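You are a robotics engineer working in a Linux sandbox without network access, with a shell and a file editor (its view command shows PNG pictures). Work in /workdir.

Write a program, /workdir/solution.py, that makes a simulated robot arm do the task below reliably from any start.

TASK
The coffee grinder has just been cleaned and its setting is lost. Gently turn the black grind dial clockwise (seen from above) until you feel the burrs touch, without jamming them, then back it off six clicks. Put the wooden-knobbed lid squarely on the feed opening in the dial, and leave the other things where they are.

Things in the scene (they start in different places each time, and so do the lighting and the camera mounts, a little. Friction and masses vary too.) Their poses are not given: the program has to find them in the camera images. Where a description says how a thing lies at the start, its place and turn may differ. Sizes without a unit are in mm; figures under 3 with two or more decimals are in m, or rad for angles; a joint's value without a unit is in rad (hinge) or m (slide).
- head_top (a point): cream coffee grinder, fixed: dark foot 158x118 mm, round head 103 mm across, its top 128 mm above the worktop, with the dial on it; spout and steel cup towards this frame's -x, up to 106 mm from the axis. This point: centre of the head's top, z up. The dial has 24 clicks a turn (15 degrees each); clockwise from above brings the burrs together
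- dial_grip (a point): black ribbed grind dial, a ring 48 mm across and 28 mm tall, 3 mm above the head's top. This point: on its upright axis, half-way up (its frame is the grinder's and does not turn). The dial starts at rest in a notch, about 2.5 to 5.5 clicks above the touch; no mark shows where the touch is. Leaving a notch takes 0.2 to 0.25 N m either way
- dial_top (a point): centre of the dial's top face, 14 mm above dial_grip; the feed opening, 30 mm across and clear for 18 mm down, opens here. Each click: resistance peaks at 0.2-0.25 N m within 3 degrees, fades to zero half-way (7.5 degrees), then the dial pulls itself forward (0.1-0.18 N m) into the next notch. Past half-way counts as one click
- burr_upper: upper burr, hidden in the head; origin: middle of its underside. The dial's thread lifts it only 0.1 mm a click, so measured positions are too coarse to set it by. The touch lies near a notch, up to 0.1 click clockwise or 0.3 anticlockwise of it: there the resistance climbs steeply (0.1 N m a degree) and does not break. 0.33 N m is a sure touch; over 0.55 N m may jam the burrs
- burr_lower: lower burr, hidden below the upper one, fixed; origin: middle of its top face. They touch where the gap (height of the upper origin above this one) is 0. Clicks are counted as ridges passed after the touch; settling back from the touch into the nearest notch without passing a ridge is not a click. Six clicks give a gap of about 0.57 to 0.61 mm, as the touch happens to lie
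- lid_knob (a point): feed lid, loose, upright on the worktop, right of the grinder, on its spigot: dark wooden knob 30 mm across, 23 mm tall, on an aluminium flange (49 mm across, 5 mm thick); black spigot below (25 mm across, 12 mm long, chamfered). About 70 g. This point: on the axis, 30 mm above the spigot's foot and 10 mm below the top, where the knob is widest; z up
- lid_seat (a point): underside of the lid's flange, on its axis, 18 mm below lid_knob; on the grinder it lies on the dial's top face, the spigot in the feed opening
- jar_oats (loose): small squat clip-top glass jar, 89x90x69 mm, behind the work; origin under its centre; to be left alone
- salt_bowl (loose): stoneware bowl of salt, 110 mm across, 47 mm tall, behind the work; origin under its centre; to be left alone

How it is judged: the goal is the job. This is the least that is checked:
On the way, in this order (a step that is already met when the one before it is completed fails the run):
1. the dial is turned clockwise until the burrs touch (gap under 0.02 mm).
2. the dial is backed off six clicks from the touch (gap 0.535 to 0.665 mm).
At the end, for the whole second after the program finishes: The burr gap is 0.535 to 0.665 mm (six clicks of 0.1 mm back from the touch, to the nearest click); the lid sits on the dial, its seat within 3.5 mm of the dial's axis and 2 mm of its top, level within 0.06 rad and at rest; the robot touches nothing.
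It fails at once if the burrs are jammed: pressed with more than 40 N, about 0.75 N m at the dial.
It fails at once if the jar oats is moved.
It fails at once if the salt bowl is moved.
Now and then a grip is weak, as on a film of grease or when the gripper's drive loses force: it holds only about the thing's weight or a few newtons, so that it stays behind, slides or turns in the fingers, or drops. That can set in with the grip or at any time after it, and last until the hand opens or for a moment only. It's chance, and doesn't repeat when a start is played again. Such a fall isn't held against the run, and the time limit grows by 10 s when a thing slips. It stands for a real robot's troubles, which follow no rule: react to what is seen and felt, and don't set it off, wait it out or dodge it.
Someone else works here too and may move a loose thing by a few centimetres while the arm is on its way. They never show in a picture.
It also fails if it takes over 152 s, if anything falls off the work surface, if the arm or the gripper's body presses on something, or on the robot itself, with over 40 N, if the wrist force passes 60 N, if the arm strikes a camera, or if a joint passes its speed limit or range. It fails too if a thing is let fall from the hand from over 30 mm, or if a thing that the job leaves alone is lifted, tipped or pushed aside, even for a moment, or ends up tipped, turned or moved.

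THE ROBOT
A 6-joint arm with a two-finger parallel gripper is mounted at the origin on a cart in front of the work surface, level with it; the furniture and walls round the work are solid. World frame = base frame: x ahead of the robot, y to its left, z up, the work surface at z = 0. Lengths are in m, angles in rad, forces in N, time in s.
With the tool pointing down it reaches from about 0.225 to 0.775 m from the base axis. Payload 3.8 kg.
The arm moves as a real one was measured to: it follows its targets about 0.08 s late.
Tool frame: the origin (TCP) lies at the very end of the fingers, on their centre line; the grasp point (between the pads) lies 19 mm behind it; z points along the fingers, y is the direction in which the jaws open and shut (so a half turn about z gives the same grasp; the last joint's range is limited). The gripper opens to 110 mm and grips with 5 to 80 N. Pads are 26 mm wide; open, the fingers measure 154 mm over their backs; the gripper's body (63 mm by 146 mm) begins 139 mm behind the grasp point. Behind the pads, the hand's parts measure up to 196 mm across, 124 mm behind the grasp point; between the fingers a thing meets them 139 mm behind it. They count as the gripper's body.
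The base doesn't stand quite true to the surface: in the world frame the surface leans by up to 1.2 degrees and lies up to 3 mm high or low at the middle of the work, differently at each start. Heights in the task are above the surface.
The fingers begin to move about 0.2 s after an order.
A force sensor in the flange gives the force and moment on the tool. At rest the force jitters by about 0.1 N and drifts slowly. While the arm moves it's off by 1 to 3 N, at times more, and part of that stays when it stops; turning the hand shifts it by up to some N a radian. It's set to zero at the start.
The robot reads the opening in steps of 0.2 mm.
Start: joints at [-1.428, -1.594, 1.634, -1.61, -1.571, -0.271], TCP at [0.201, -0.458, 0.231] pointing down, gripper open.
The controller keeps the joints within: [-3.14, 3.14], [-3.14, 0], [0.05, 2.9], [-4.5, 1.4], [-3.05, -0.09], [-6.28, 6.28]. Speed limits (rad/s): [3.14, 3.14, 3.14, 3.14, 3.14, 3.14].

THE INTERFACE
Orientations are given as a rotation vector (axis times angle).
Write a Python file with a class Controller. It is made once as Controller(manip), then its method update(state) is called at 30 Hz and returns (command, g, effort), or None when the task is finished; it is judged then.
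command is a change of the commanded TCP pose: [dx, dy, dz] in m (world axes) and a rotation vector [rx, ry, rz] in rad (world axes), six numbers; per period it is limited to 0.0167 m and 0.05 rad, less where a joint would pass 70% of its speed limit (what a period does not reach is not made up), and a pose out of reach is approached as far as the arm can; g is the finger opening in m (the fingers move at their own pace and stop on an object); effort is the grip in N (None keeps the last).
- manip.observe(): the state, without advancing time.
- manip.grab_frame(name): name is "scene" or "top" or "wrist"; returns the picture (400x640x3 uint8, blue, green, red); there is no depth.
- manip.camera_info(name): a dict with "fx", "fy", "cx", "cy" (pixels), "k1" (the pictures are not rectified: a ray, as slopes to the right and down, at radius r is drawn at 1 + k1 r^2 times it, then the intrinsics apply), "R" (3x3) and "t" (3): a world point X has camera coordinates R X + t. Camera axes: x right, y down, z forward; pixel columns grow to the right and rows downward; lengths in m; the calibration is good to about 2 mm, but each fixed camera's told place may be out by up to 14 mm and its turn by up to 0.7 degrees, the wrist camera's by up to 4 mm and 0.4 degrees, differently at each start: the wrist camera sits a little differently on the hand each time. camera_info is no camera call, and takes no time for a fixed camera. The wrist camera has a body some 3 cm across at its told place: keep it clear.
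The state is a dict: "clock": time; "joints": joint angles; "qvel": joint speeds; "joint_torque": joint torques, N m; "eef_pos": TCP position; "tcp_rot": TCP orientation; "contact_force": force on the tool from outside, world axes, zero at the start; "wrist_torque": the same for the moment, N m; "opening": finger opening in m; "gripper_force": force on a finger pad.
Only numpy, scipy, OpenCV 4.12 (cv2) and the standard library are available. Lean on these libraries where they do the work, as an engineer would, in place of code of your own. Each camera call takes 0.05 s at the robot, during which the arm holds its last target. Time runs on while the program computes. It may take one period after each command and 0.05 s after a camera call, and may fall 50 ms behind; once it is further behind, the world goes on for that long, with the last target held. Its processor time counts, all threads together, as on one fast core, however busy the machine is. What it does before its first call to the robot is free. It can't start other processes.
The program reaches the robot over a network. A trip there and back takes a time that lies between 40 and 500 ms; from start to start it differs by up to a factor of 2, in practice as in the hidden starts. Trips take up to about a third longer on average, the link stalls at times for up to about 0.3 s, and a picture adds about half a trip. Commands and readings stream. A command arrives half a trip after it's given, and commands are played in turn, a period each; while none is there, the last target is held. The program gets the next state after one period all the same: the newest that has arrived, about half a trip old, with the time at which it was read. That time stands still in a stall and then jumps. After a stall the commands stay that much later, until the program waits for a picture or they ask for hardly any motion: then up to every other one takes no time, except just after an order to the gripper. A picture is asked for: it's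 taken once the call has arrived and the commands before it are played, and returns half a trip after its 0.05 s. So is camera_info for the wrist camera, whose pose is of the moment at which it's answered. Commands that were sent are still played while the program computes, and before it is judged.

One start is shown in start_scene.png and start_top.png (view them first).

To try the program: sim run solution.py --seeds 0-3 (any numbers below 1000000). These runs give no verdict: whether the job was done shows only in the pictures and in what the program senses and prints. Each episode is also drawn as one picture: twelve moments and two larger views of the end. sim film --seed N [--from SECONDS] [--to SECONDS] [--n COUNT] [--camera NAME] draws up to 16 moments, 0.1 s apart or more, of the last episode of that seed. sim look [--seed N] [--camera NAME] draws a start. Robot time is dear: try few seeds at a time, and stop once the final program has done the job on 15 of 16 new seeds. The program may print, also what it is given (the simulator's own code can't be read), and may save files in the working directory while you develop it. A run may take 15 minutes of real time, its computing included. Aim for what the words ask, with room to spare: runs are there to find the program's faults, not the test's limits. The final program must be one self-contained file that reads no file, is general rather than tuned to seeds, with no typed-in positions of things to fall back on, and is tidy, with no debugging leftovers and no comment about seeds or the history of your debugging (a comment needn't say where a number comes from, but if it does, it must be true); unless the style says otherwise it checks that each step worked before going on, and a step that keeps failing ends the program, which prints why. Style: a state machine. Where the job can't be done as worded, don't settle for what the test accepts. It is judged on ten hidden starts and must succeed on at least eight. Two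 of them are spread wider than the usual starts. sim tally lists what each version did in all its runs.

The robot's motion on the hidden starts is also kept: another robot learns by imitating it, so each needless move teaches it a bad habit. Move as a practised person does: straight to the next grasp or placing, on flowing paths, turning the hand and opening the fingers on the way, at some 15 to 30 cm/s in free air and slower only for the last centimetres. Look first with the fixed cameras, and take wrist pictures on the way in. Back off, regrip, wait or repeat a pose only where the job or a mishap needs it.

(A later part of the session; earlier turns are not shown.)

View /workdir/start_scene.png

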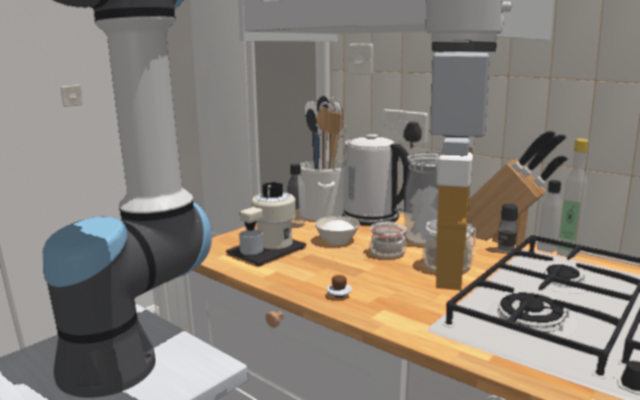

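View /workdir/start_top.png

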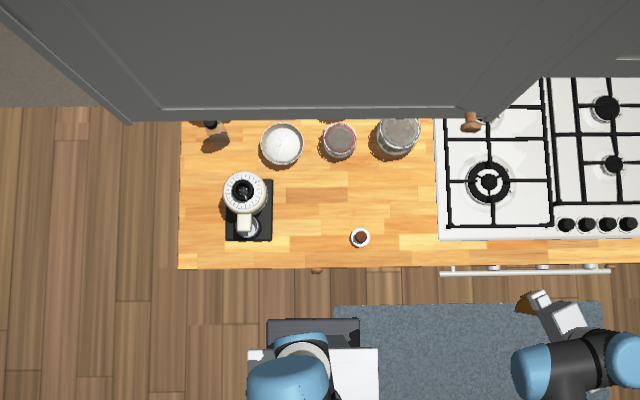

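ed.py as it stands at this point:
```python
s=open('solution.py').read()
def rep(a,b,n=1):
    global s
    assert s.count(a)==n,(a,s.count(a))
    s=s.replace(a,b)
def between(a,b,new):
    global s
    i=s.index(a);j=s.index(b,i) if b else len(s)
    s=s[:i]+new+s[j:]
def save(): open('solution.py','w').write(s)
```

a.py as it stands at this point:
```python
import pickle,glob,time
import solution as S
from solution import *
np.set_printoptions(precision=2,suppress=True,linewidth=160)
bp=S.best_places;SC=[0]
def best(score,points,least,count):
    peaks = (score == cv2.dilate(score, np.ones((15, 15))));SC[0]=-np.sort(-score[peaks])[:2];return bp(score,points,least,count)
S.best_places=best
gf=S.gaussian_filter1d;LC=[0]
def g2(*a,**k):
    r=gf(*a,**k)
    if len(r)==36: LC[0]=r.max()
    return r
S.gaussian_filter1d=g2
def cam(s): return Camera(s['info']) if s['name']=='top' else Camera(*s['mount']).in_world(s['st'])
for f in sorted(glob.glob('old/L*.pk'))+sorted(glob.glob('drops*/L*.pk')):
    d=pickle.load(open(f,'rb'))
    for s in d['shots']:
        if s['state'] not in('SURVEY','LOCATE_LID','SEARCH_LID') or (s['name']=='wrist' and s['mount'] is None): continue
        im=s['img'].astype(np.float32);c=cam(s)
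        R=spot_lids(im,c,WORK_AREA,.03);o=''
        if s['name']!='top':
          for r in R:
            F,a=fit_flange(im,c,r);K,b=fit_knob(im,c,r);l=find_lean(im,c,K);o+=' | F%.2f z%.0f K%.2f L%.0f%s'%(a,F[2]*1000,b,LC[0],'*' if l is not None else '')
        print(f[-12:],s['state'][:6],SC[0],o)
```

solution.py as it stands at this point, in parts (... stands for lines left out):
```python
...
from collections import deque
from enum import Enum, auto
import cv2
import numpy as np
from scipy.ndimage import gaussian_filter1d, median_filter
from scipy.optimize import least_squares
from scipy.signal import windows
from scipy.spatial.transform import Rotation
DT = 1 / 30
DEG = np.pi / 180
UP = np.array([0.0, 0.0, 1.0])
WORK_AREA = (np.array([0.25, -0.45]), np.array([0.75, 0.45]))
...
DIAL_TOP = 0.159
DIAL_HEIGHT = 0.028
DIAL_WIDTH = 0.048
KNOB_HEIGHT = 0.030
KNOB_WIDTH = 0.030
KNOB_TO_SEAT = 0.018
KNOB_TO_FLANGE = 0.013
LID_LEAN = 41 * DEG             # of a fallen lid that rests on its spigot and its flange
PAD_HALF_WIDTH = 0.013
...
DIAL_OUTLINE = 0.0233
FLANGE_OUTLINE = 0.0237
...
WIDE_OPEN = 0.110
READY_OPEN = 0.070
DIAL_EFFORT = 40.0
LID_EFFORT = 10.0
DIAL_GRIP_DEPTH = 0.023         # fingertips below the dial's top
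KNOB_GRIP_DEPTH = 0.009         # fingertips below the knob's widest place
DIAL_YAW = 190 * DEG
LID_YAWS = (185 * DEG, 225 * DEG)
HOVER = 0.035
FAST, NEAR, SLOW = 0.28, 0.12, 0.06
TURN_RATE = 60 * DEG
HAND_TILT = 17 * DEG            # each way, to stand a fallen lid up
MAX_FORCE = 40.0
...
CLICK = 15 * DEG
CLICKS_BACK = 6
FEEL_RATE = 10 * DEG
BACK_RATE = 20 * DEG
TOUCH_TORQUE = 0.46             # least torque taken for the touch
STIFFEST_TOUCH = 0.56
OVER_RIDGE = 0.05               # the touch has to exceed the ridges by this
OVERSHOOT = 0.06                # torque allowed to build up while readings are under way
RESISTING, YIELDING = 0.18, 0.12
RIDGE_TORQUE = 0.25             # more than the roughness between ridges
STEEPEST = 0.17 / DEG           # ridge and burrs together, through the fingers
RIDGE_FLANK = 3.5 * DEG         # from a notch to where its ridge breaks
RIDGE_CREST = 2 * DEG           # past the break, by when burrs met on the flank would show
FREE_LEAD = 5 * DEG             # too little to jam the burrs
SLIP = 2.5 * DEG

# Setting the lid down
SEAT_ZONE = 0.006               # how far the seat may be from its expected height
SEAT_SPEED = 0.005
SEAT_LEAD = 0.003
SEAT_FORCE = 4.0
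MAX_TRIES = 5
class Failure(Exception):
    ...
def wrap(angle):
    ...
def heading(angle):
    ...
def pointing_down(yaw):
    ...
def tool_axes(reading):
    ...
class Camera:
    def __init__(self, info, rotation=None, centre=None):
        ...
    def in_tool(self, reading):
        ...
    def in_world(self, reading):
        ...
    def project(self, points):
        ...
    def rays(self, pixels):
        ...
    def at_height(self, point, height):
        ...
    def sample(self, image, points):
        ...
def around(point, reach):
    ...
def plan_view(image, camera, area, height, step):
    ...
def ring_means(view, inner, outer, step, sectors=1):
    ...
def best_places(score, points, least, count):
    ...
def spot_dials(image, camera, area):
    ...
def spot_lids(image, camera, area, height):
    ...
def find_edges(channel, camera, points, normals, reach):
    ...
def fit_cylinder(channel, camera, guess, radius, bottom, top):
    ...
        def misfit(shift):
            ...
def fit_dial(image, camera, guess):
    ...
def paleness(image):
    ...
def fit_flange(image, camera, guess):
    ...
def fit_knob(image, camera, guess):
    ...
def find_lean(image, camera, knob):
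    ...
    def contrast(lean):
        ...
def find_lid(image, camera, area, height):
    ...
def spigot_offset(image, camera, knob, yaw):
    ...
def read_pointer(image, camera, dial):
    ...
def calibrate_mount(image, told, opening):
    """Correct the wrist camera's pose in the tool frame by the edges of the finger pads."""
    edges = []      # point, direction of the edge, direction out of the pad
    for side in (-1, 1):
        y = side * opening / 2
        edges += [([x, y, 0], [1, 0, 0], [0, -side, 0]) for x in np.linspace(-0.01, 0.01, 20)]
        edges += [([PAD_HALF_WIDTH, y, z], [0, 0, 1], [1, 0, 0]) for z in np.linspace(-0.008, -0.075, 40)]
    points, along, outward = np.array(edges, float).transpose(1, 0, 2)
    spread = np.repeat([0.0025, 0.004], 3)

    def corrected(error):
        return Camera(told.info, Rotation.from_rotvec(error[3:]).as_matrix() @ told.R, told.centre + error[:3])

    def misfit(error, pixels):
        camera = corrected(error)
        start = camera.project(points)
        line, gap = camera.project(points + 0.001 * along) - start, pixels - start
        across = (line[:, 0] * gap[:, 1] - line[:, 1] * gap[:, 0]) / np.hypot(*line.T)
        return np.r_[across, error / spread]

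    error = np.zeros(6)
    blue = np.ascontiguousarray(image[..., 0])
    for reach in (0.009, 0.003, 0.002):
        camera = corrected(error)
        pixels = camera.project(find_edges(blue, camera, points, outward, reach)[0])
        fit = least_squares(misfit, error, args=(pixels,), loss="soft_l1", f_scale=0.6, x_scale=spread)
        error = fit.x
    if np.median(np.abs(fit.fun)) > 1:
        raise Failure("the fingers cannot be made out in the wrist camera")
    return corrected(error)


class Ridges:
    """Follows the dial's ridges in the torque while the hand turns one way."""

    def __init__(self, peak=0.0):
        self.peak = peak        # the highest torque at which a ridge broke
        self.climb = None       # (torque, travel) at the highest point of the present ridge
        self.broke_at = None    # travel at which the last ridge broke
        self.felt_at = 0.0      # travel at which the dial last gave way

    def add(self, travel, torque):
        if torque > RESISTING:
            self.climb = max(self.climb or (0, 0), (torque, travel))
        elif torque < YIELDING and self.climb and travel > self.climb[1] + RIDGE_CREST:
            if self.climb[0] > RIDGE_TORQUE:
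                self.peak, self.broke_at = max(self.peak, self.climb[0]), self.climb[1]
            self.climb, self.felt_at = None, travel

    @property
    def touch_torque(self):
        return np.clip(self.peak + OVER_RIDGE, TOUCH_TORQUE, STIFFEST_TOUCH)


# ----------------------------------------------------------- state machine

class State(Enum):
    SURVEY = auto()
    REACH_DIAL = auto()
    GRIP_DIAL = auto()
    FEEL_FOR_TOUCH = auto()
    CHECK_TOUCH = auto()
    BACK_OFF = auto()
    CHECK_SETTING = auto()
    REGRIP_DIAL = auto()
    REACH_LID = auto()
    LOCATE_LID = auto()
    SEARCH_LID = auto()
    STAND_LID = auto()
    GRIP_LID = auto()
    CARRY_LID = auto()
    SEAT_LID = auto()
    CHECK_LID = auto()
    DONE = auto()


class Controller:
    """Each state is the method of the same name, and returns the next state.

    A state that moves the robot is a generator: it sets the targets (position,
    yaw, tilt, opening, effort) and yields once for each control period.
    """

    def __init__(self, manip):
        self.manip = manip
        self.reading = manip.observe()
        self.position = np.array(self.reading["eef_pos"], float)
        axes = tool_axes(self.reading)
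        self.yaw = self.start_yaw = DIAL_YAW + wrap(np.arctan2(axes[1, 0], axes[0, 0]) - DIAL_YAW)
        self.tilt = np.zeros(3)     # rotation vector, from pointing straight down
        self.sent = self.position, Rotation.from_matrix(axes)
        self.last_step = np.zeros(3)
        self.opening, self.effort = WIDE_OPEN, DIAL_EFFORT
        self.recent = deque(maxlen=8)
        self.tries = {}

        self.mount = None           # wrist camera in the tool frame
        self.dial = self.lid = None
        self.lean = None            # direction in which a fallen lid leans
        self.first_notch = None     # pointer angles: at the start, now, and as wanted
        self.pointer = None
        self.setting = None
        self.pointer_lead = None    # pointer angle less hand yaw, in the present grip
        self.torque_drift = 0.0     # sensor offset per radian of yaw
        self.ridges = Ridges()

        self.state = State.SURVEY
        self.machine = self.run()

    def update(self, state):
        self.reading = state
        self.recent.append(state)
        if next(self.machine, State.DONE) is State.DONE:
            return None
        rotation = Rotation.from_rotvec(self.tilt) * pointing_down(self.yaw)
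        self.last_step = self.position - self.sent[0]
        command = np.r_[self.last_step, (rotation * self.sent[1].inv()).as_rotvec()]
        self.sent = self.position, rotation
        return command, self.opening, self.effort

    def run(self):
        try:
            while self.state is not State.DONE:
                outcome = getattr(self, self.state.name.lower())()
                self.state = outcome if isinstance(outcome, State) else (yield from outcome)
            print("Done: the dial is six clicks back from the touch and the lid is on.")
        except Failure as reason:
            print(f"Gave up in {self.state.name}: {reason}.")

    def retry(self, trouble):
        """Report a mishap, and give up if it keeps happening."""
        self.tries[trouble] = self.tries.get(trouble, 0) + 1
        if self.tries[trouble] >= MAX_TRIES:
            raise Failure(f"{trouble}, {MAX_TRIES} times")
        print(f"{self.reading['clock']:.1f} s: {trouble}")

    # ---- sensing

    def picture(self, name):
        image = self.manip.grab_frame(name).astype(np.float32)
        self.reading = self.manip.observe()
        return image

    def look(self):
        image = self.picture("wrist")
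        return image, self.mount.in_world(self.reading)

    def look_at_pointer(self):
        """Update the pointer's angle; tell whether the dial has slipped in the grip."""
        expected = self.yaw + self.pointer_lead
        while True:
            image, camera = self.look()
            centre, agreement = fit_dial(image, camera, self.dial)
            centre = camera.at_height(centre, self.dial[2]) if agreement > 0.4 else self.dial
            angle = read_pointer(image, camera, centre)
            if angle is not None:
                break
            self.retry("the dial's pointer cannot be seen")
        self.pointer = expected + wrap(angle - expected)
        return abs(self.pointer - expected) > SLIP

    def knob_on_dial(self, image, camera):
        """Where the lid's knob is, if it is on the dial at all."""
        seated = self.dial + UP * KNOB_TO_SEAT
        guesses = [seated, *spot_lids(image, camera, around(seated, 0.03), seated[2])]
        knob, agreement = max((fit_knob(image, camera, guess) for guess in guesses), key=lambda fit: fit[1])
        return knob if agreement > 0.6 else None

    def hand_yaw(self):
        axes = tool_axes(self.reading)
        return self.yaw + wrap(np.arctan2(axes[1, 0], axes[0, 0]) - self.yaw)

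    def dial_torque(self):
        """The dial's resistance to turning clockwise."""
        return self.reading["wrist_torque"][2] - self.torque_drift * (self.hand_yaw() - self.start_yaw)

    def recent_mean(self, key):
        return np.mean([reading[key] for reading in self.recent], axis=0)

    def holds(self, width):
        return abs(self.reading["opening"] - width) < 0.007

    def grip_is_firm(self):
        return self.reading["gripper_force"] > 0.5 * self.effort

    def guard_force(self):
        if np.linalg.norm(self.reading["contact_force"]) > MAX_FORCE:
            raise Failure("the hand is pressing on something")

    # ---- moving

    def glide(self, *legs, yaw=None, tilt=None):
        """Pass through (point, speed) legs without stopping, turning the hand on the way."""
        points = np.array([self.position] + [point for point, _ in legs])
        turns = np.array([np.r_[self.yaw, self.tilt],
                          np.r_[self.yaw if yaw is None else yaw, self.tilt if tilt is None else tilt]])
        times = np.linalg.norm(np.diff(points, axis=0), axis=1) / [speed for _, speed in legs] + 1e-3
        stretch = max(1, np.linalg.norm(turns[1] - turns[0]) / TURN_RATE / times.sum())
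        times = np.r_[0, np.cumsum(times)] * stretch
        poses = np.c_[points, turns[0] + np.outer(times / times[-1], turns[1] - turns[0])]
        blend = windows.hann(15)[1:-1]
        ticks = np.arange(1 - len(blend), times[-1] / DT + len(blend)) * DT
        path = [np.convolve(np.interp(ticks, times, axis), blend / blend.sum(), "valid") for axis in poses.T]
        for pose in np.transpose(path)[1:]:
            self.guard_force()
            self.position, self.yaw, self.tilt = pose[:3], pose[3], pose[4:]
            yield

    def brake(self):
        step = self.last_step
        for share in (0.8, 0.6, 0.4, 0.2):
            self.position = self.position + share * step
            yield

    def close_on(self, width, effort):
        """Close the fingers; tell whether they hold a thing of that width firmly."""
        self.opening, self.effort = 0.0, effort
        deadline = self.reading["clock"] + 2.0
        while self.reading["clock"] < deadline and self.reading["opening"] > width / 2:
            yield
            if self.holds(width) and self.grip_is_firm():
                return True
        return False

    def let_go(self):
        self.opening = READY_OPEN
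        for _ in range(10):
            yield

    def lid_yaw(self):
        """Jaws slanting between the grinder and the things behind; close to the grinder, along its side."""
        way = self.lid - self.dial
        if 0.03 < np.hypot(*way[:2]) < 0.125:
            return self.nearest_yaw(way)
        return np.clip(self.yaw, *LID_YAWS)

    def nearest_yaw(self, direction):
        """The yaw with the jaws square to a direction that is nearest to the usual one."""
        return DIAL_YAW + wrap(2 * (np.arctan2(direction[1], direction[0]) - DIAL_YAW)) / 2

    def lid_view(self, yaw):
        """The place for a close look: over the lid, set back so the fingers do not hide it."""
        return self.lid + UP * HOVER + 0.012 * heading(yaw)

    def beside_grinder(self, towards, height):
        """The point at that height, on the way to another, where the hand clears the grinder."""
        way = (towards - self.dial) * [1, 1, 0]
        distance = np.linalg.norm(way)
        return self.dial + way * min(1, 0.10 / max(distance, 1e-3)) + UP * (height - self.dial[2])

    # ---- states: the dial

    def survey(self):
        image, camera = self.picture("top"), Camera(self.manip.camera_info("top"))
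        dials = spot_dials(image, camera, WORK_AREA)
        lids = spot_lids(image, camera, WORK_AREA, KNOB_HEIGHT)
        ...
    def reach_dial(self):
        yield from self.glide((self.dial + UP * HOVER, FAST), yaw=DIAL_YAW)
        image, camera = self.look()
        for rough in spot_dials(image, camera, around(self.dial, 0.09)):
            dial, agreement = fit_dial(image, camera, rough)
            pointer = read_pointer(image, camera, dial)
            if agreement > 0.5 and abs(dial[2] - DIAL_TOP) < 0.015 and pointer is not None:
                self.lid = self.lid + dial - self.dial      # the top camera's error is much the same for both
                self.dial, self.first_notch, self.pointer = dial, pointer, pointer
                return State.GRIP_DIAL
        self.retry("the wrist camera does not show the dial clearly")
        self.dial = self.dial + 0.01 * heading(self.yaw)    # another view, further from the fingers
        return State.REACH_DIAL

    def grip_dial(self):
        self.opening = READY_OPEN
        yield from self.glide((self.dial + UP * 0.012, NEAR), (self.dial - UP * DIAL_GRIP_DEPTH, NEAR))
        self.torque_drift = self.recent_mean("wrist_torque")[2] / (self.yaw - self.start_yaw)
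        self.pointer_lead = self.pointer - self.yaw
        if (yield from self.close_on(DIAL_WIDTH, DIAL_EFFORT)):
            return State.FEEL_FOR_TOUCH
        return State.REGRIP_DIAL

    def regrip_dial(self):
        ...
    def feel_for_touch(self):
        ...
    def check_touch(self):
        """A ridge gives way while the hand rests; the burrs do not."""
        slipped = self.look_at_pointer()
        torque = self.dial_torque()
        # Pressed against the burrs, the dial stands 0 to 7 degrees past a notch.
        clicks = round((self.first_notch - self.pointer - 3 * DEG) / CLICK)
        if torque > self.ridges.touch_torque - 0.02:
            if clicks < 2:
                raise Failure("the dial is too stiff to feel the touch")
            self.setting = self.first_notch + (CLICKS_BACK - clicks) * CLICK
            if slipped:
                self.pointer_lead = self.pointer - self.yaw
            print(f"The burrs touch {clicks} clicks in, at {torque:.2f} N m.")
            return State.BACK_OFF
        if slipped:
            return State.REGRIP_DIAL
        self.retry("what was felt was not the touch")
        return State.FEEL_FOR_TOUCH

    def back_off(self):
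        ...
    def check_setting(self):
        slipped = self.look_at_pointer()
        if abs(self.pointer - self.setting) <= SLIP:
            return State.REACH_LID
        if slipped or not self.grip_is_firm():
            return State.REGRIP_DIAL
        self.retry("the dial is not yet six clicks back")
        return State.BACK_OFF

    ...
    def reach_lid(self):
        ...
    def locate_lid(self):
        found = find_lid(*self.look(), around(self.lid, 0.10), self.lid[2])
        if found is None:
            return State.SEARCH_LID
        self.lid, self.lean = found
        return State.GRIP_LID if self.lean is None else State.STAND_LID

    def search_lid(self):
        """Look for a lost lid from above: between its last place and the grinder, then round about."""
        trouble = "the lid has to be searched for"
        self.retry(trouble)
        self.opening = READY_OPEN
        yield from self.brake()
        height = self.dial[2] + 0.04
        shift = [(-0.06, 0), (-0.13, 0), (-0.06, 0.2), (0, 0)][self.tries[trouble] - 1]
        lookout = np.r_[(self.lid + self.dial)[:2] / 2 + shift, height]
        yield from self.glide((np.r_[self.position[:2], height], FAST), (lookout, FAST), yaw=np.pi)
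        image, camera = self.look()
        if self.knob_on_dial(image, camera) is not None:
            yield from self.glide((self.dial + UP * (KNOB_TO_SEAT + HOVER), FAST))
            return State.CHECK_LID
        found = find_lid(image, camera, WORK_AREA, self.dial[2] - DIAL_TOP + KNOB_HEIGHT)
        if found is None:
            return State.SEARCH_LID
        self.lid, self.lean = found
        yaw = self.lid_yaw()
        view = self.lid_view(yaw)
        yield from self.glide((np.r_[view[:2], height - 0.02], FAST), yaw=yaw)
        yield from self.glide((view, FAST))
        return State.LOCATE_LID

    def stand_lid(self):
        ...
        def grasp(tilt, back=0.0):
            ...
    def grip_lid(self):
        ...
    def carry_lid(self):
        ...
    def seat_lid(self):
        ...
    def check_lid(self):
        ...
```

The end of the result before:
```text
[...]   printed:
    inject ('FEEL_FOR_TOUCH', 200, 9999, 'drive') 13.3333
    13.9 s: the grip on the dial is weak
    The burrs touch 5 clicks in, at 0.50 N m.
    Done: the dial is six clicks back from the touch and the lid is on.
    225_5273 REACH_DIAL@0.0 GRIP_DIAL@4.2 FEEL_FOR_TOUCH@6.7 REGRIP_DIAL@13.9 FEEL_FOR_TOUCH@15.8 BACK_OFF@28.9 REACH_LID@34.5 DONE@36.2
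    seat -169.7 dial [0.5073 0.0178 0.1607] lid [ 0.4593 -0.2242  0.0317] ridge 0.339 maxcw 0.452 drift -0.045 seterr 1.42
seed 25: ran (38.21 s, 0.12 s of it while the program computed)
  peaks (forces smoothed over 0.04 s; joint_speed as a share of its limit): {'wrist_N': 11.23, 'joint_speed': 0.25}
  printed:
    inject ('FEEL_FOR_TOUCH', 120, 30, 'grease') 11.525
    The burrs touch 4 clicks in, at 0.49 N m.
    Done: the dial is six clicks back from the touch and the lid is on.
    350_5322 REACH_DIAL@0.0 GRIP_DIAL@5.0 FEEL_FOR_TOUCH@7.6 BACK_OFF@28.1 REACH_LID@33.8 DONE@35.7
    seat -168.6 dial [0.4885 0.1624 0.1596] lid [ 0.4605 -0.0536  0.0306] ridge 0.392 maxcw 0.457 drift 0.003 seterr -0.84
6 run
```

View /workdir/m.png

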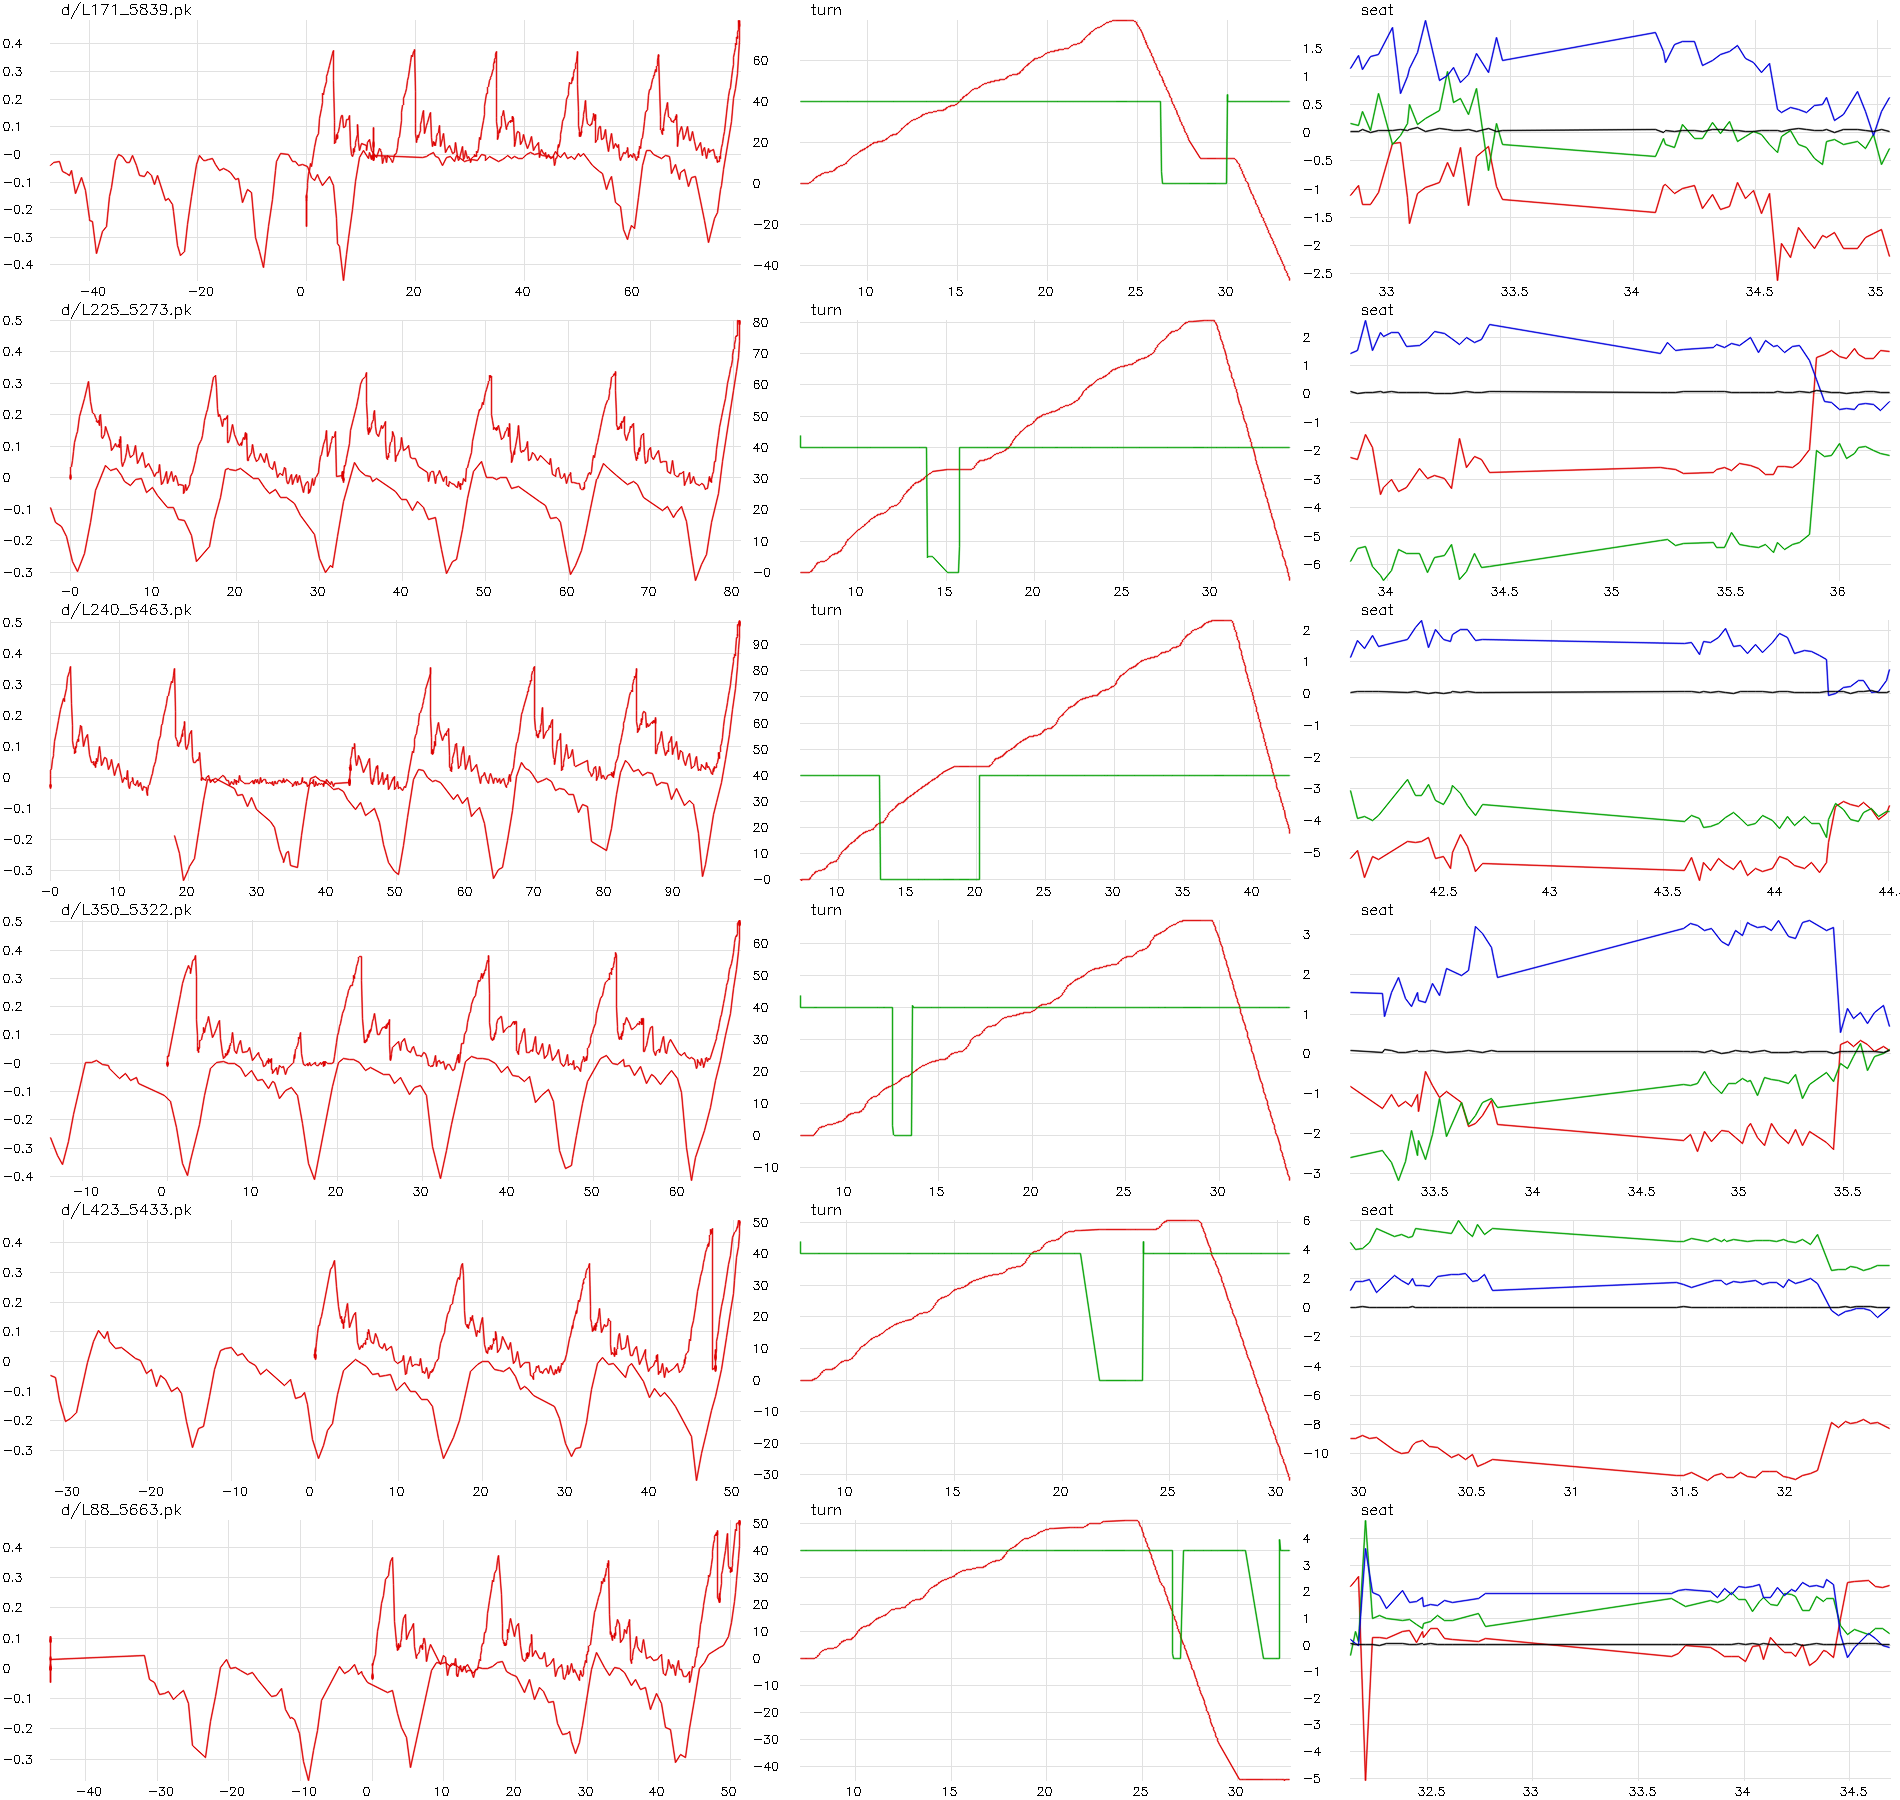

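```bash
cd /workdir; mkdir -p slips; mv d/L*.pk slips/; python3 - <<'E'
from ed import *
rep("""        yield from self.glide((self.dial + UP * HOVER, FAST), yaw=DIAL_YAW)
""","""        \"\"\"Look from just short of the dial: its rough place may be too close to the wall cabinet.\"\"\"
        yield from self.glide((self.dial + UP * HOVER + 0.02 * heading(DIAL_YAW), FAST), yaw=DIAL_YAW)
""")
rep("(self.dial + UP * 0.012, NEAR), (self.dial - UP * DIAL_GRIP_DEPTH","(self.dial + UP * 0.015, NEAR), (self.dial - UP * DIAL_GRIP_DEPTH")
between("    def beside_grinder(","    # ---- states: the dial",'''    def aloft(self, place, height):
        """A waypoint at that height, no further out than the dial: the wall cabinet hangs beyond."""
        return np.array([min(place[0], self.dial[0]), place[1], height])

    def beside_grinder(self, towards, height):
        """The waypoint, on the way to another place, at which the hand clears the grinder."""
        way = (towards - self.dial)[:2]
        return self.aloft(self.dial[:2] + way * 0.10 / max(np.linalg.norm(way), 0.10), height)

''')
rep("(np.r_[view[:2], height - 0.02], FAST)","(self.aloft(view, height - 0.02), FAST)")
rep("lookout = np.r_[(self.lid + self.dial)[:2] / 2 + shift, height]","lookout = self.aloft((self.lid + self.dial)[:2] / 2 + shift, height)")
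rep("self.glide((np.r_[self.position[:2], height], FAST), (lookout","self.glide((self.aloft(self.position, height), FAST), (lookout")
rep("(CLICKS_BACK - clicks) * CLICK\n","(CLICKS_BACK - clicks) * CLICK + INTO_NOTCH\n")
rep("SLIP = 2.5 * DEG","INTO_NOTCH = 1 * DEG            # the dial springs back from a flank, but stays put short of its notch\nSLIP = 2.5 * DEG")
rep("if abs(self.pointer - self.setting) <= SLIP:","if abs(self.pointer - self.setting) <= SLIP + 0.1 * DEG:") if False else None
rep("        if slipped or not self.grip_is_firm():\n            return State.REGRIP_DIAL\n","        if slipped or not self.grip_is_firm():\n            return State.REGRIP_DIAL\n        self.pointer_lead = self.pointer - self.yaw\n")
rep('''    def search_lid(self):
        """Look for a lost lid from above: between its last place and the grinder, then round about."""
        trouble = "the lid has to be searched for"''','''    def search_lid(self):
        """Look for a lost lid from above: between its last place and the grinder, then round about."""
        trouble = "the lid is not in the hand or in sight with its knob up"''')
save()
E
sed -n '1,85p;290,700p' solution.py; awk 'length>120' solution.py
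```

```text
"""Set the coffee grinder six clicks back from the burr touch, then put its lid on.

The top camera finds the dial and the lid roughly; the wrist camera, calibrated
on the fingers, locates them for the grasp. The touch is felt as a resistance
that climbs past that of the dial's ridges and stays. The white pointer on the
dial shows how far it really turned, so a slip in the fingers loses no click.
"""
from collections import deque
from enum import Enum, auto

import cv2
import numpy as np
from scipy.ndimage import gaussian_filter1d, median_filter
from scipy.optimize import least_squares
from scipy.signal import windows
from scipy.spatial.transform import Rotation

DT = 1 / 30
DEG = np.pi / 180
UP = np.array([0.0, 0.0, 1.0])
WORK_AREA = (np.array([0.25, -0.45]), np.array([0.75, 0.45]))

# The dial is located by the centre of its top, the lid by the knob's widest place.
DIAL_TOP = 0.159
DIAL_HEIGHT = 0.028
DIAL_WIDTH = 0.048
KNOB_HEIGHT = 0.030
KNOB_WIDTH = 0.030
KNOB_TO_SEAT = 0.018
KNOB_TO_FLANGE = 0.013
LID_LEAN = 41 * DEG             # of a fallen lid that rests on its spigot and its flange
PAD_HALF_WIDTH = 0.013
# Radii of the outlines as the camera sees them, a little under the nominal ones.
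DIAL_OUTLINE = 0.0233
FLANGE_OUTLINE = 0.0237

# Hand
WIDE_OPEN = 0.110
READY_OPEN = 0.070
DIAL_EFFORT = 40.0
LID_EFFORT = 10.0
DIAL_GRIP_DEPTH = 0.023         # fingertips below the dial's top
KNOB_GRIP_DEPTH = 0.009         # fingertips below the knob's widest place
DIAL_YAW = 190 * DEG
LID_YAWS = (185 * DEG, 225 * DEG)
HOVER = 0.035
FAST, NEAR, SLOW = 0.28, 0.12, 0.06
TURN_RATE = 60 * DEG
HAND_TILT = 17 * DEG            # each way, to stand a fallen lid up
MAX_FORCE = 40.0

# Dial. Torques are in N m; the ridges were measured to break at about 0.4.
CLICK = 15 * DEG
CLICKS_BACK = 6
FEEL_RATE = 10 * DEG
BACK_RATE = 20 * DEG
TOUCH_TORQUE = 0.46             # least torque taken for the touch
STIFFEST_TOUCH = 0.56
OVER_RIDGE = 0.05               # the touch has to exceed the ridges by this
OVERSHOOT = 0.06                # torque allowed to build up while readings are under way
RESISTING, YIELDING = 0.18, 0.12
RIDGE_TORQUE = 0.25             # more than the roughness between ridges
STEEPEST = 0.17 / DEG           # ridge and burrs together, through the fingers
RIDGE_FLANK = 3.5 * DEG         # from a notch to where its ridge breaks
RIDGE_CREST = 2 * DEG           # past the break, by when burrs met on the flank would show
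FREE_LEAD = 5 * DEG             # too little to jam the burrs
INTO_NOTCH = 1 * DEG            # the dial springs back from a flank, but stays put short of its notch
SLIP = 2.5 * DEG

# Setting the lid down
SEAT_ZONE = 0.006               # how far the seat may be from its expected height
SEAT_SPEED = 0.005
SEAT_LEAD = 0.003
SEAT_FORCE = 4.0

MAX_TRIES = 5


class Failure(Exception):
    """A step cannot be completed."""


# ---------------------------------------------------------------- geometry

def wrap(angle):
        edges, _ = find_edges(channel, camera, outline, normals, 0.005)
        shifts.append(-np.median(np.sum((edges - outline) * normals, axis=1)))
    return shifts[0] + (shifts[1] - shifts[0]) * KNOB_HEIGHT / KNOB_TO_SEAT


def read_pointer(image, camera, dial):
    """World angle of the white line on the dial's top, or None."""
    angles = np.arange(720) * DEG / 2
    radii = np.linspace(0.0165, 0.0205, 7)[:, None, None]
    polar = camera.sample(image.min(2), dial + radii * np.array([heading(a) for a in angles]))
    line = np.median(polar - median_filter(polar, (1, 81), mode="wrap"), axis=0)
    peak = gaussian_filter1d(line, 4, mode="wrap").argmax()
    if line[peak] < 20:
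        return None
    near = peak + np.arange(-16, 17)
    return np.average(near, weights=np.maximum(line[near % 720] - 0.3 * line[peak], 0)) * DEG / 2


def calibrate_mount(image, told, opening):
    """Correct the wrist camera's pose in the tool frame by the edges of the finger pads."""
    edges = []      # point, direction of the edge, direction out of the pad
    for side in (-1, 1):
        y = side * opening / 2
        edges += [([x, y, 0], [1, 0, 0], [0, -side, 0]) for x in np.linspace(-0.01, 0.01, 20)]
        edges += [([PAD_HALF_WIDTH, y, z], [0, 0, 1], [1, 0, 0]) for z in np.linspace(-0.008, -0.075, 40)]
    points, along, outward = np.array(edges, float).transpose(1, 0, 2)
    spread = np.repeat([0.0025, 0.004], 3)

    def corrected(error):
        return Camera(told.info, Rotation.from_rotvec(error[3:]).as_matrix() @ told.R, told.centre + error[:3])

    def misfit(error, pixels):
        camera = corrected(error)
        start = camera.project(points)
        line, gap = camera.project(points + 0.001 * along) - start, pixels - start
        across = (line[:, 0] * gap[:, 1] - line[:, 1] * gap[:, 0]) / np.hypot(*line.T)
        return np.r_[across, error / spread]

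    error = np.zeros(6)
    blue = np.ascontiguousarray(image[..., 0])
    for reach in (0.009, 0.003, 0.002):
        camera = corrected(error)
        pixels = camera.project(find_edges(blue, camera, points, outward, reach)[0])
        fit = least_squares(misfit, error, args=(pixels,), loss="soft_l1", f_scale=0.6, x_scale=spread)
        error = fit.x
    if np.median(np.abs(fit.fun)) > 1:
        raise Failure("the fingers cannot be made out in the wrist camera")
    return corrected(error)


class Ridges:
    """Follows the dial's ridges in the torque while the hand turns one way."""

    def __init__(self, peak=0.0):
        self.peak = peak        # the highest torque at which a ridge broke
        self.climb = None       # (torque, travel) at the highest point of the present ridge
        self.broke_at = None    # travel at which the last ridge broke
        self.felt_at = 0.0      # travel at which the dial last gave way

    def add(self, travel, torque):
        if torque > RESISTING:
            self.climb = max(self.climb or (0, 0), (torque, travel))
        elif torque < YIELDING and self.climb and travel > self.climb[1] + RIDGE_CREST:
            if self.climb[0] > RIDGE_TORQUE:
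                self.peak, self.broke_at = max(self.peak, self.climb[0]), self.climb[1]
            self.climb, self.felt_at = None, travel

    @property
    def touch_torque(self):
        return np.clip(self.peak + OVER_RIDGE, TOUCH_TORQUE, STIFFEST_TOUCH)


# ----------------------------------------------------------- state machine

class State(Enum):
    SURVEY = auto()
    REACH_DIAL = auto()
    GRIP_DIAL = auto()
    FEEL_FOR_TOUCH = auto()
    CHECK_TOUCH = auto()
    BACK_OFF = auto()
    CHECK_SETTING = auto()
    REGRIP_DIAL = auto()
    REACH_LID = auto()
    LOCATE_LID = auto()
    SEARCH_LID = auto()
    STAND_LID = auto()
    GRIP_LID = auto()
    CARRY_LID = auto()
    SEAT_LID = auto()
    CHECK_LID = auto()
    DONE = auto()


class Controller:
    """Each state is the method of the same name, and returns the next state.

    A state that moves the robot is a generator: it sets the targets (position,
    yaw, tilt, opening, effort) and yields once for each control period.
    """

    def __init__(self, manip):
        self.manip = manip
        self.reading = manip.observe()
        self.position = np.array(self.reading["eef_pos"], float)
        axes = tool_axes(self.reading)
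        self.yaw = self.start_yaw = DIAL_YAW + wrap(np.arctan2(axes[1, 0], axes[0, 0]) - DIAL_YAW)
        self.tilt = np.zeros(3)     # rotation vector, from pointing straight down
        self.sent = self.position, Rotation.from_matrix(axes)
        self.last_step = np.zeros(3)
        self.opening, self.effort = WIDE_OPEN, DIAL_EFFORT
        self.recent = deque(maxlen=8)
        self.tries = {}

        self.mount = None           # wrist camera in the tool frame
        self.dial = self.lid = None
        self.lean = None            # direction in which a fallen lid leans
        self.first_notch = None     # pointer angles: at the start, now, and as wanted
        self.pointer = None
        self.setting = None
        self.pointer_lead = None    # pointer angle less hand yaw, in the present grip
        self.torque_drift = 0.0     # sensor offset per radian of yaw
        self.ridges = Ridges()

        self.state = State.SURVEY
        self.machine = self.run()

    def update(self, state):
        self.reading = state
        self.recent.append(state)
        if next(self.machine, State.DONE) is State.DONE:
            return None
        rotation = Rotation.from_rotvec(self.tilt) * pointing_down(self.yaw)
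        self.last_step = self.position - self.sent[0]
        command = np.r_[self.last_step, (rotation * self.sent[1].inv()).as_rotvec()]
        self.sent = self.position, rotation
        return command, self.opening, self.effort

    def run(self):
        try:
            while self.state is not State.DONE:
                outcome = getattr(self, self.state.name.lower())()
                self.state = outcome if isinstance(outcome, State) else (yield from outcome)
            print("Done: the dial is six clicks back from the touch and the lid is on.")
        except Failure as reason:
            print(f"Gave up in {self.state.name}: {reason}.")

    def retry(self, trouble):
        """Report a mishap, and give up if it keeps happening."""
        self.tries[trouble] = self.tries.get(trouble, 0) + 1
        if self.tries[trouble] >= MAX_TRIES:
            raise Failure(f"{trouble}, {MAX_TRIES} times")
        print(f"{self.reading['clock']:.1f} s: {trouble}")

    # ---- sensing

    def picture(self, name):
        image = self.manip.grab_frame(name).astype(np.float32)
        self.reading = self.manip.observe()
        return image

    def look(self):
        image = self.picture("wrist")
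        return image, self.mount.in_world(self.reading)

    def look_at_pointer(self):
        """Update the pointer's angle; tell whether the dial has slipped in the grip."""
        expected = self.yaw + self.pointer_lead
        while True:
            image, camera = self.look()
            centre, agreement = fit_dial(image, camera, self.dial)
            centre = camera.at_height(centre, self.dial[2]) if agreement > 0.4 else self.dial
            angle = read_pointer(image, camera, centre)
            if angle is not None:
                break
            self.retry("the dial's pointer cannot be seen")
        self.pointer = expected + wrap(angle - expected)
        return abs(self.pointer - expected) > SLIP

    def knob_on_dial(self, image, camera):
        """Where the lid's knob is, if it is on the dial at all."""
        seated = self.dial + UP * KNOB_TO_SEAT
        guesses = [seated, *spot_lids(image, camera, around(seated, 0.03), seated[2])]
        knob, agreement = max((fit_knob(image, camera, guess) for guess in guesses), key=lambda fit: fit[1])
        return knob if agreement > 0.6 else None

    def hand_yaw(self):
        axes = tool_axes(self.reading)
        return self.yaw + wrap(np.arctan2(axes[1, 0], axes[0, 0]) - self.yaw)

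    def dial_torque(self):
        """The dial's resistance to turning clockwise."""
        return self.reading["wrist_torque"][2] - self.torque_drift * (self.hand_yaw() - self.start_yaw)

    def recent_mean(self, key):
        return np.mean([reading[key] for reading in self.recent], axis=0)

    def holds(self, width):
        return abs(self.reading["opening"] - width) < 0.007

    def grip_is_firm(self):
        return self.reading["gripper_force"] > 0.5 * self.effort

    def guard_force(self):
        if np.linalg.norm(self.reading["contact_force"]) > MAX_FORCE:
            raise Failure("the hand is pressing on something")

    # ---- moving

    def glide(self, *legs, yaw=None, tilt=None):
        """Pass through (point, speed) legs without stopping, turning the hand on the way."""
        points = np.array([self.position] + [point for point, _ in legs])
        turns = np.array([np.r_[self.yaw, self.tilt],
                          np.r_[self.yaw if yaw is None else yaw, self.tilt if tilt is None else tilt]])
        times = np.linalg.norm(np.diff(points, axis=0), axis=1) / [speed for _, speed in legs] + 1e-3
        stretch = max(1, np.linalg.norm(turns[1] - turns[0]) / TURN_RATE / times.sum())
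        times = np.r_[0, np.cumsum(times)] * stretch
        poses = np.c_[points, turns[0] + np.outer(times / times[-1], turns[1] - turns[0])]
        blend = windows.hann(15)[1:-1]
        ticks = np.arange(1 - len(blend), times[-1] / DT + len(blend)) * DT
        path = [np.convolve(np.interp(ticks, times, axis), blend / blend.sum(), "valid") for axis in poses.T]
        for pose in np.transpose(path)[1:]:
            self.guard_force()
            self.position, self.yaw, self.tilt = pose[:3], pose[3], pose[4:]
            yield

    def brake(self):
        step = self.last_step
        for share in (0.8, 0.6, 0.4, 0.2):
            self.position = self.position + share * step
            yield

    def close_on(self, width, effort):
        """Close the fingers; tell whether they hold a thing of that width firmly."""
        self.opening, self.effort = 0.0, effort
        deadline = self.reading["clock"] + 2.0
        while self.reading["clock"] < deadline and self.reading["opening"] > width / 2:
            yield
            if self.holds(width) and self.grip_is_firm():
                return True
        return False

    def let_go(self):
        self.opening = READY_OPEN
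        for _ in range(10):
            yield

    def lid_yaw(self):
        """Jaws slanting between the grinder and the things behind; close to the grinder, along its side."""
        way = self.lid - self.dial
        if 0.03 < np.hypot(*way[:2]) < 0.125:
            return self.nearest_yaw(way)
        return np.clip(self.yaw, *LID_YAWS)

    def nearest_yaw(self, direction):
        """The yaw with the jaws square to a direction that is nearest to the usual one."""
        return DIAL_YAW + wrap(2 * (np.arctan2(direction[1], direction[0]) - DIAL_YAW)) / 2

    def lid_view(self, yaw):
        """The place for a close look: over the lid, set back so the fingers do not hide it."""
        return self.lid + UP * HOVER + 0.012 * heading(yaw)

    def aloft(self, place, height):
        """A waypoint at that height, no further out than the dial: the wall cabinet hangs beyond."""
        return np.array([min(place[0], self.dial[0]), place[1], height])

    def beside_grinder(self, towards, height):
        """The waypoint, on the way to another place, at which the hand clears the grinder."""
        way = (towards - self.dial)[:2]
        return self.aloft(self.dial[:2] + way * 0.10 / max(np.linalg.norm(way), 0.10), height)

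    # ---- states: the dial

    def survey(self):
        image, camera = self.picture("top"), Camera(self.manip.camera_info("top"))
        dials = spot_dials(image, camera, WORK_AREA)
        lids = spot_lids(image, camera, WORK_AREA, KNOB_HEIGHT)
        if not (len(dials) and len(lids)):
            self.retry("the top camera does not show both the dial and the lid")
            return State.SURVEY
        self.dial, self.lid = dials[0], lids[0]
        told = Camera(self.manip.camera_info("wrist")).in_tool(self.reading)
        self.mount = calibrate_mount(self.picture("wrist"), told, self.reading["opening"])
        return State.REACH_DIAL

    def reach_dial(self):
        """Look from just short of the dial: its rough place may be too close to the wall cabinet."""
        yield from self.glide((self.dial + UP * HOVER + 0.02 * heading(DIAL_YAW), FAST), yaw=DIAL_YAW)
        image, camera = self.look()
        for rough in spot_dials(image, camera, around(self.dial, 0.09)):
            dial, agreement = fit_dial(image, camera, rough)
            pointer = read_pointer(image, camera, dial)
            if agreement > 0.5 and abs(dial[2] - DIAL_TOP) < 0.015 and pointer is not None:
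                self.lid = self.lid + dial - self.dial      # the top camera's error is much the same for both
                self.dial, self.first_notch, self.pointer = dial, pointer, pointer
                return State.GRIP_DIAL
        self.retry("the wrist camera does not show the dial clearly")
        self.dial = self.dial + 0.01 * heading(self.yaw)    # another view, further from the fingers
        return State.REACH_DIAL

    def grip_dial(self):
        self.opening = READY_OPEN
        yield from self.glide((self.dial + UP * 0.015, NEAR), (self.dial - UP * DIAL_GRIP_DEPTH, NEAR))
        self.torque_drift = self.recent_mean("wrist_torque")[2] / (self.yaw - self.start_yaw)
        self.pointer_lead = self.pointer - self.yaw
        if (yield from self.close_on(DIAL_WIDTH, DIAL_EFFORT)):
            return State.FEEL_FOR_TOUCH
        return State.REGRIP_DIAL

    def regrip_dial(self):
        self.retry("the grip on the dial is weak")
        yield from self.let_go()
        self.look_at_pointer()
        self.pointer_lead = self.pointer - self.yaw
        if not (yield from self.close_on(DIAL_WIDTH, DIAL_EFFORT)):
            return State.REGRIP_DIAL
        return State.FEEL_FOR_TOUCH if self.setting is None else State.BACK_OFF

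    def feel_for_touch(self):
        """Turn clockwise, never further ahead of the readings than the burrs could bear."""
        ridges = self.ridges = Ridges(self.ridges.peak)
        start, rate = self.yaw, 0.0
        deadline = self.reading["clock"] + 45
        while self.reading["clock"] < deadline:
            self.guard_force()
            travel, torque = start - self.hand_yaw(), self.dial_torque()
            ridges.add(travel, torque)
            # The first two ridges come before any touch, and show how stiff the ridges are.
            learning = self.first_notch - self.pointer + travel < 1.5 * CLICK
            threshold = STIFFEST_TOUCH if learning else ridges.touch_torque
            if not self.grip_is_firm():
                return State.REGRIP_DIAL
            if torque > threshold or travel - ridges.felt_at > 1.4 * CLICK:
                return State.CHECK_TOUCH
            limit = travel + (threshold + OVERSHOOT - max(torque, 0)) / STEEPEST
            if ridges.broke_at is not None and torque < RIDGE_TORQUE:
                limit = max(limit, min(travel + FREE_LEAD, ridges.broke_at + CLICK - RIDGE_FLANK))
            rate = np.clip((limit - (start - self.yaw)) / 0.15, 0, min(FEEL_RATE, rate + DEG))
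            self.yaw -= rate * DT
            yield
        raise Failure("the burrs are not felt to touch")

    def check_touch(self):
        """A ridge gives way while the hand rests; the burrs do not."""
        slipped = self.look_at_pointer()
        torque = self.dial_torque()
        # Pressed against the burrs, the dial stands 0 to 7 degrees past a notch.
        clicks = round((self.first_notch - self.pointer - 3 * DEG) / CLICK)
        if torque > self.ridges.touch_torque - 0.02:
            if clicks < 2:
                raise Failure("the dial is too stiff to feel the touch")
            self.setting = self.first_notch + (CLICKS_BACK - clicks) * CLICK + INTO_NOTCH
            if slipped:
                self.pointer_lead = self.pointer - self.yaw
            print(f"The burrs touch {clicks} clicks in, at {torque:.2f} N m.")
            return State.BACK_OFF
        if slipped:
            return State.REGRIP_DIAL
        self.retry("what was felt was not the touch")
        return State.FEEL_FOR_TOUCH

    def back_off(self):
        start, goal, rate = self.yaw, self.setting - self.pointer_lead, 0.0
        way, ridges = np.sign(goal - start), Ridges()
        while abs(goal - self.yaw) > 0.05 * DEG:
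            self.guard_force()
            travel = way * (self.hand_yaw() - start)
            ridges.add(travel, -way * self.dial_torque())
            if not self.grip_is_firm() or travel - ridges.felt_at > 2.3 * CLICK:
                break
            rate = min(BACK_RATE, rate + 3 * DEG, abs(goal - self.yaw) / (2.5 * DT))
            self.yaw += way * rate * DT
            yield
        return State.CHECK_SETTING

    def check_setting(self):
        slipped = self.look_at_pointer()
        if abs(self.pointer - self.setting) <= SLIP:
            return State.REACH_LID
        if slipped or not self.grip_is_firm():
            return State.REGRIP_DIAL
        self.pointer_lead = self.pointer - self.yaw
        self.retry("the dial is not yet six clicks back")
        return State.BACK_OFF

    # ---- states: the lid

    def reach_lid(self):
        yield from self.let_go()
        yaw = self.lid_yaw()
        over, view = self.dial + UP * 0.022, self.lid_view(yaw)
        yield from self.glide((over, NEAR), (self.beside_grinder(view, over[2]), FAST), (view, FAST), yaw=yaw)
        return State.LOCATE_LID

    def locate_lid(self):
        found = find_lid(*self.look(), around(self.lid, 0.10), self.lid[2])
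        if found is None:
            return State.SEARCH_LID
        self.lid, self.lean = found
        return State.GRIP_LID if self.lean is None else State.STAND_LID

    def search_lid(self):
        """Look for a lost lid from above: between its last place and the grinder, then round about."""
        trouble = "the lid is not in the hand or in sight with its knob up"
        self.retry(trouble)
        self.opening = READY_OPEN
        yield from self.brake()
        height = self.dial[2] + 0.04
        shift = [(-0.06, 0), (-0.13, 0), (-0.06, 0.2), (0, 0)][self.tries[trouble] - 1]
        lookout = self.aloft((self.lid + self.dial)[:2] / 2 + shift, height)
        yield from self.glide((self.aloft(self.position, height), FAST), (lookout, FAST), yaw=np.pi)
```

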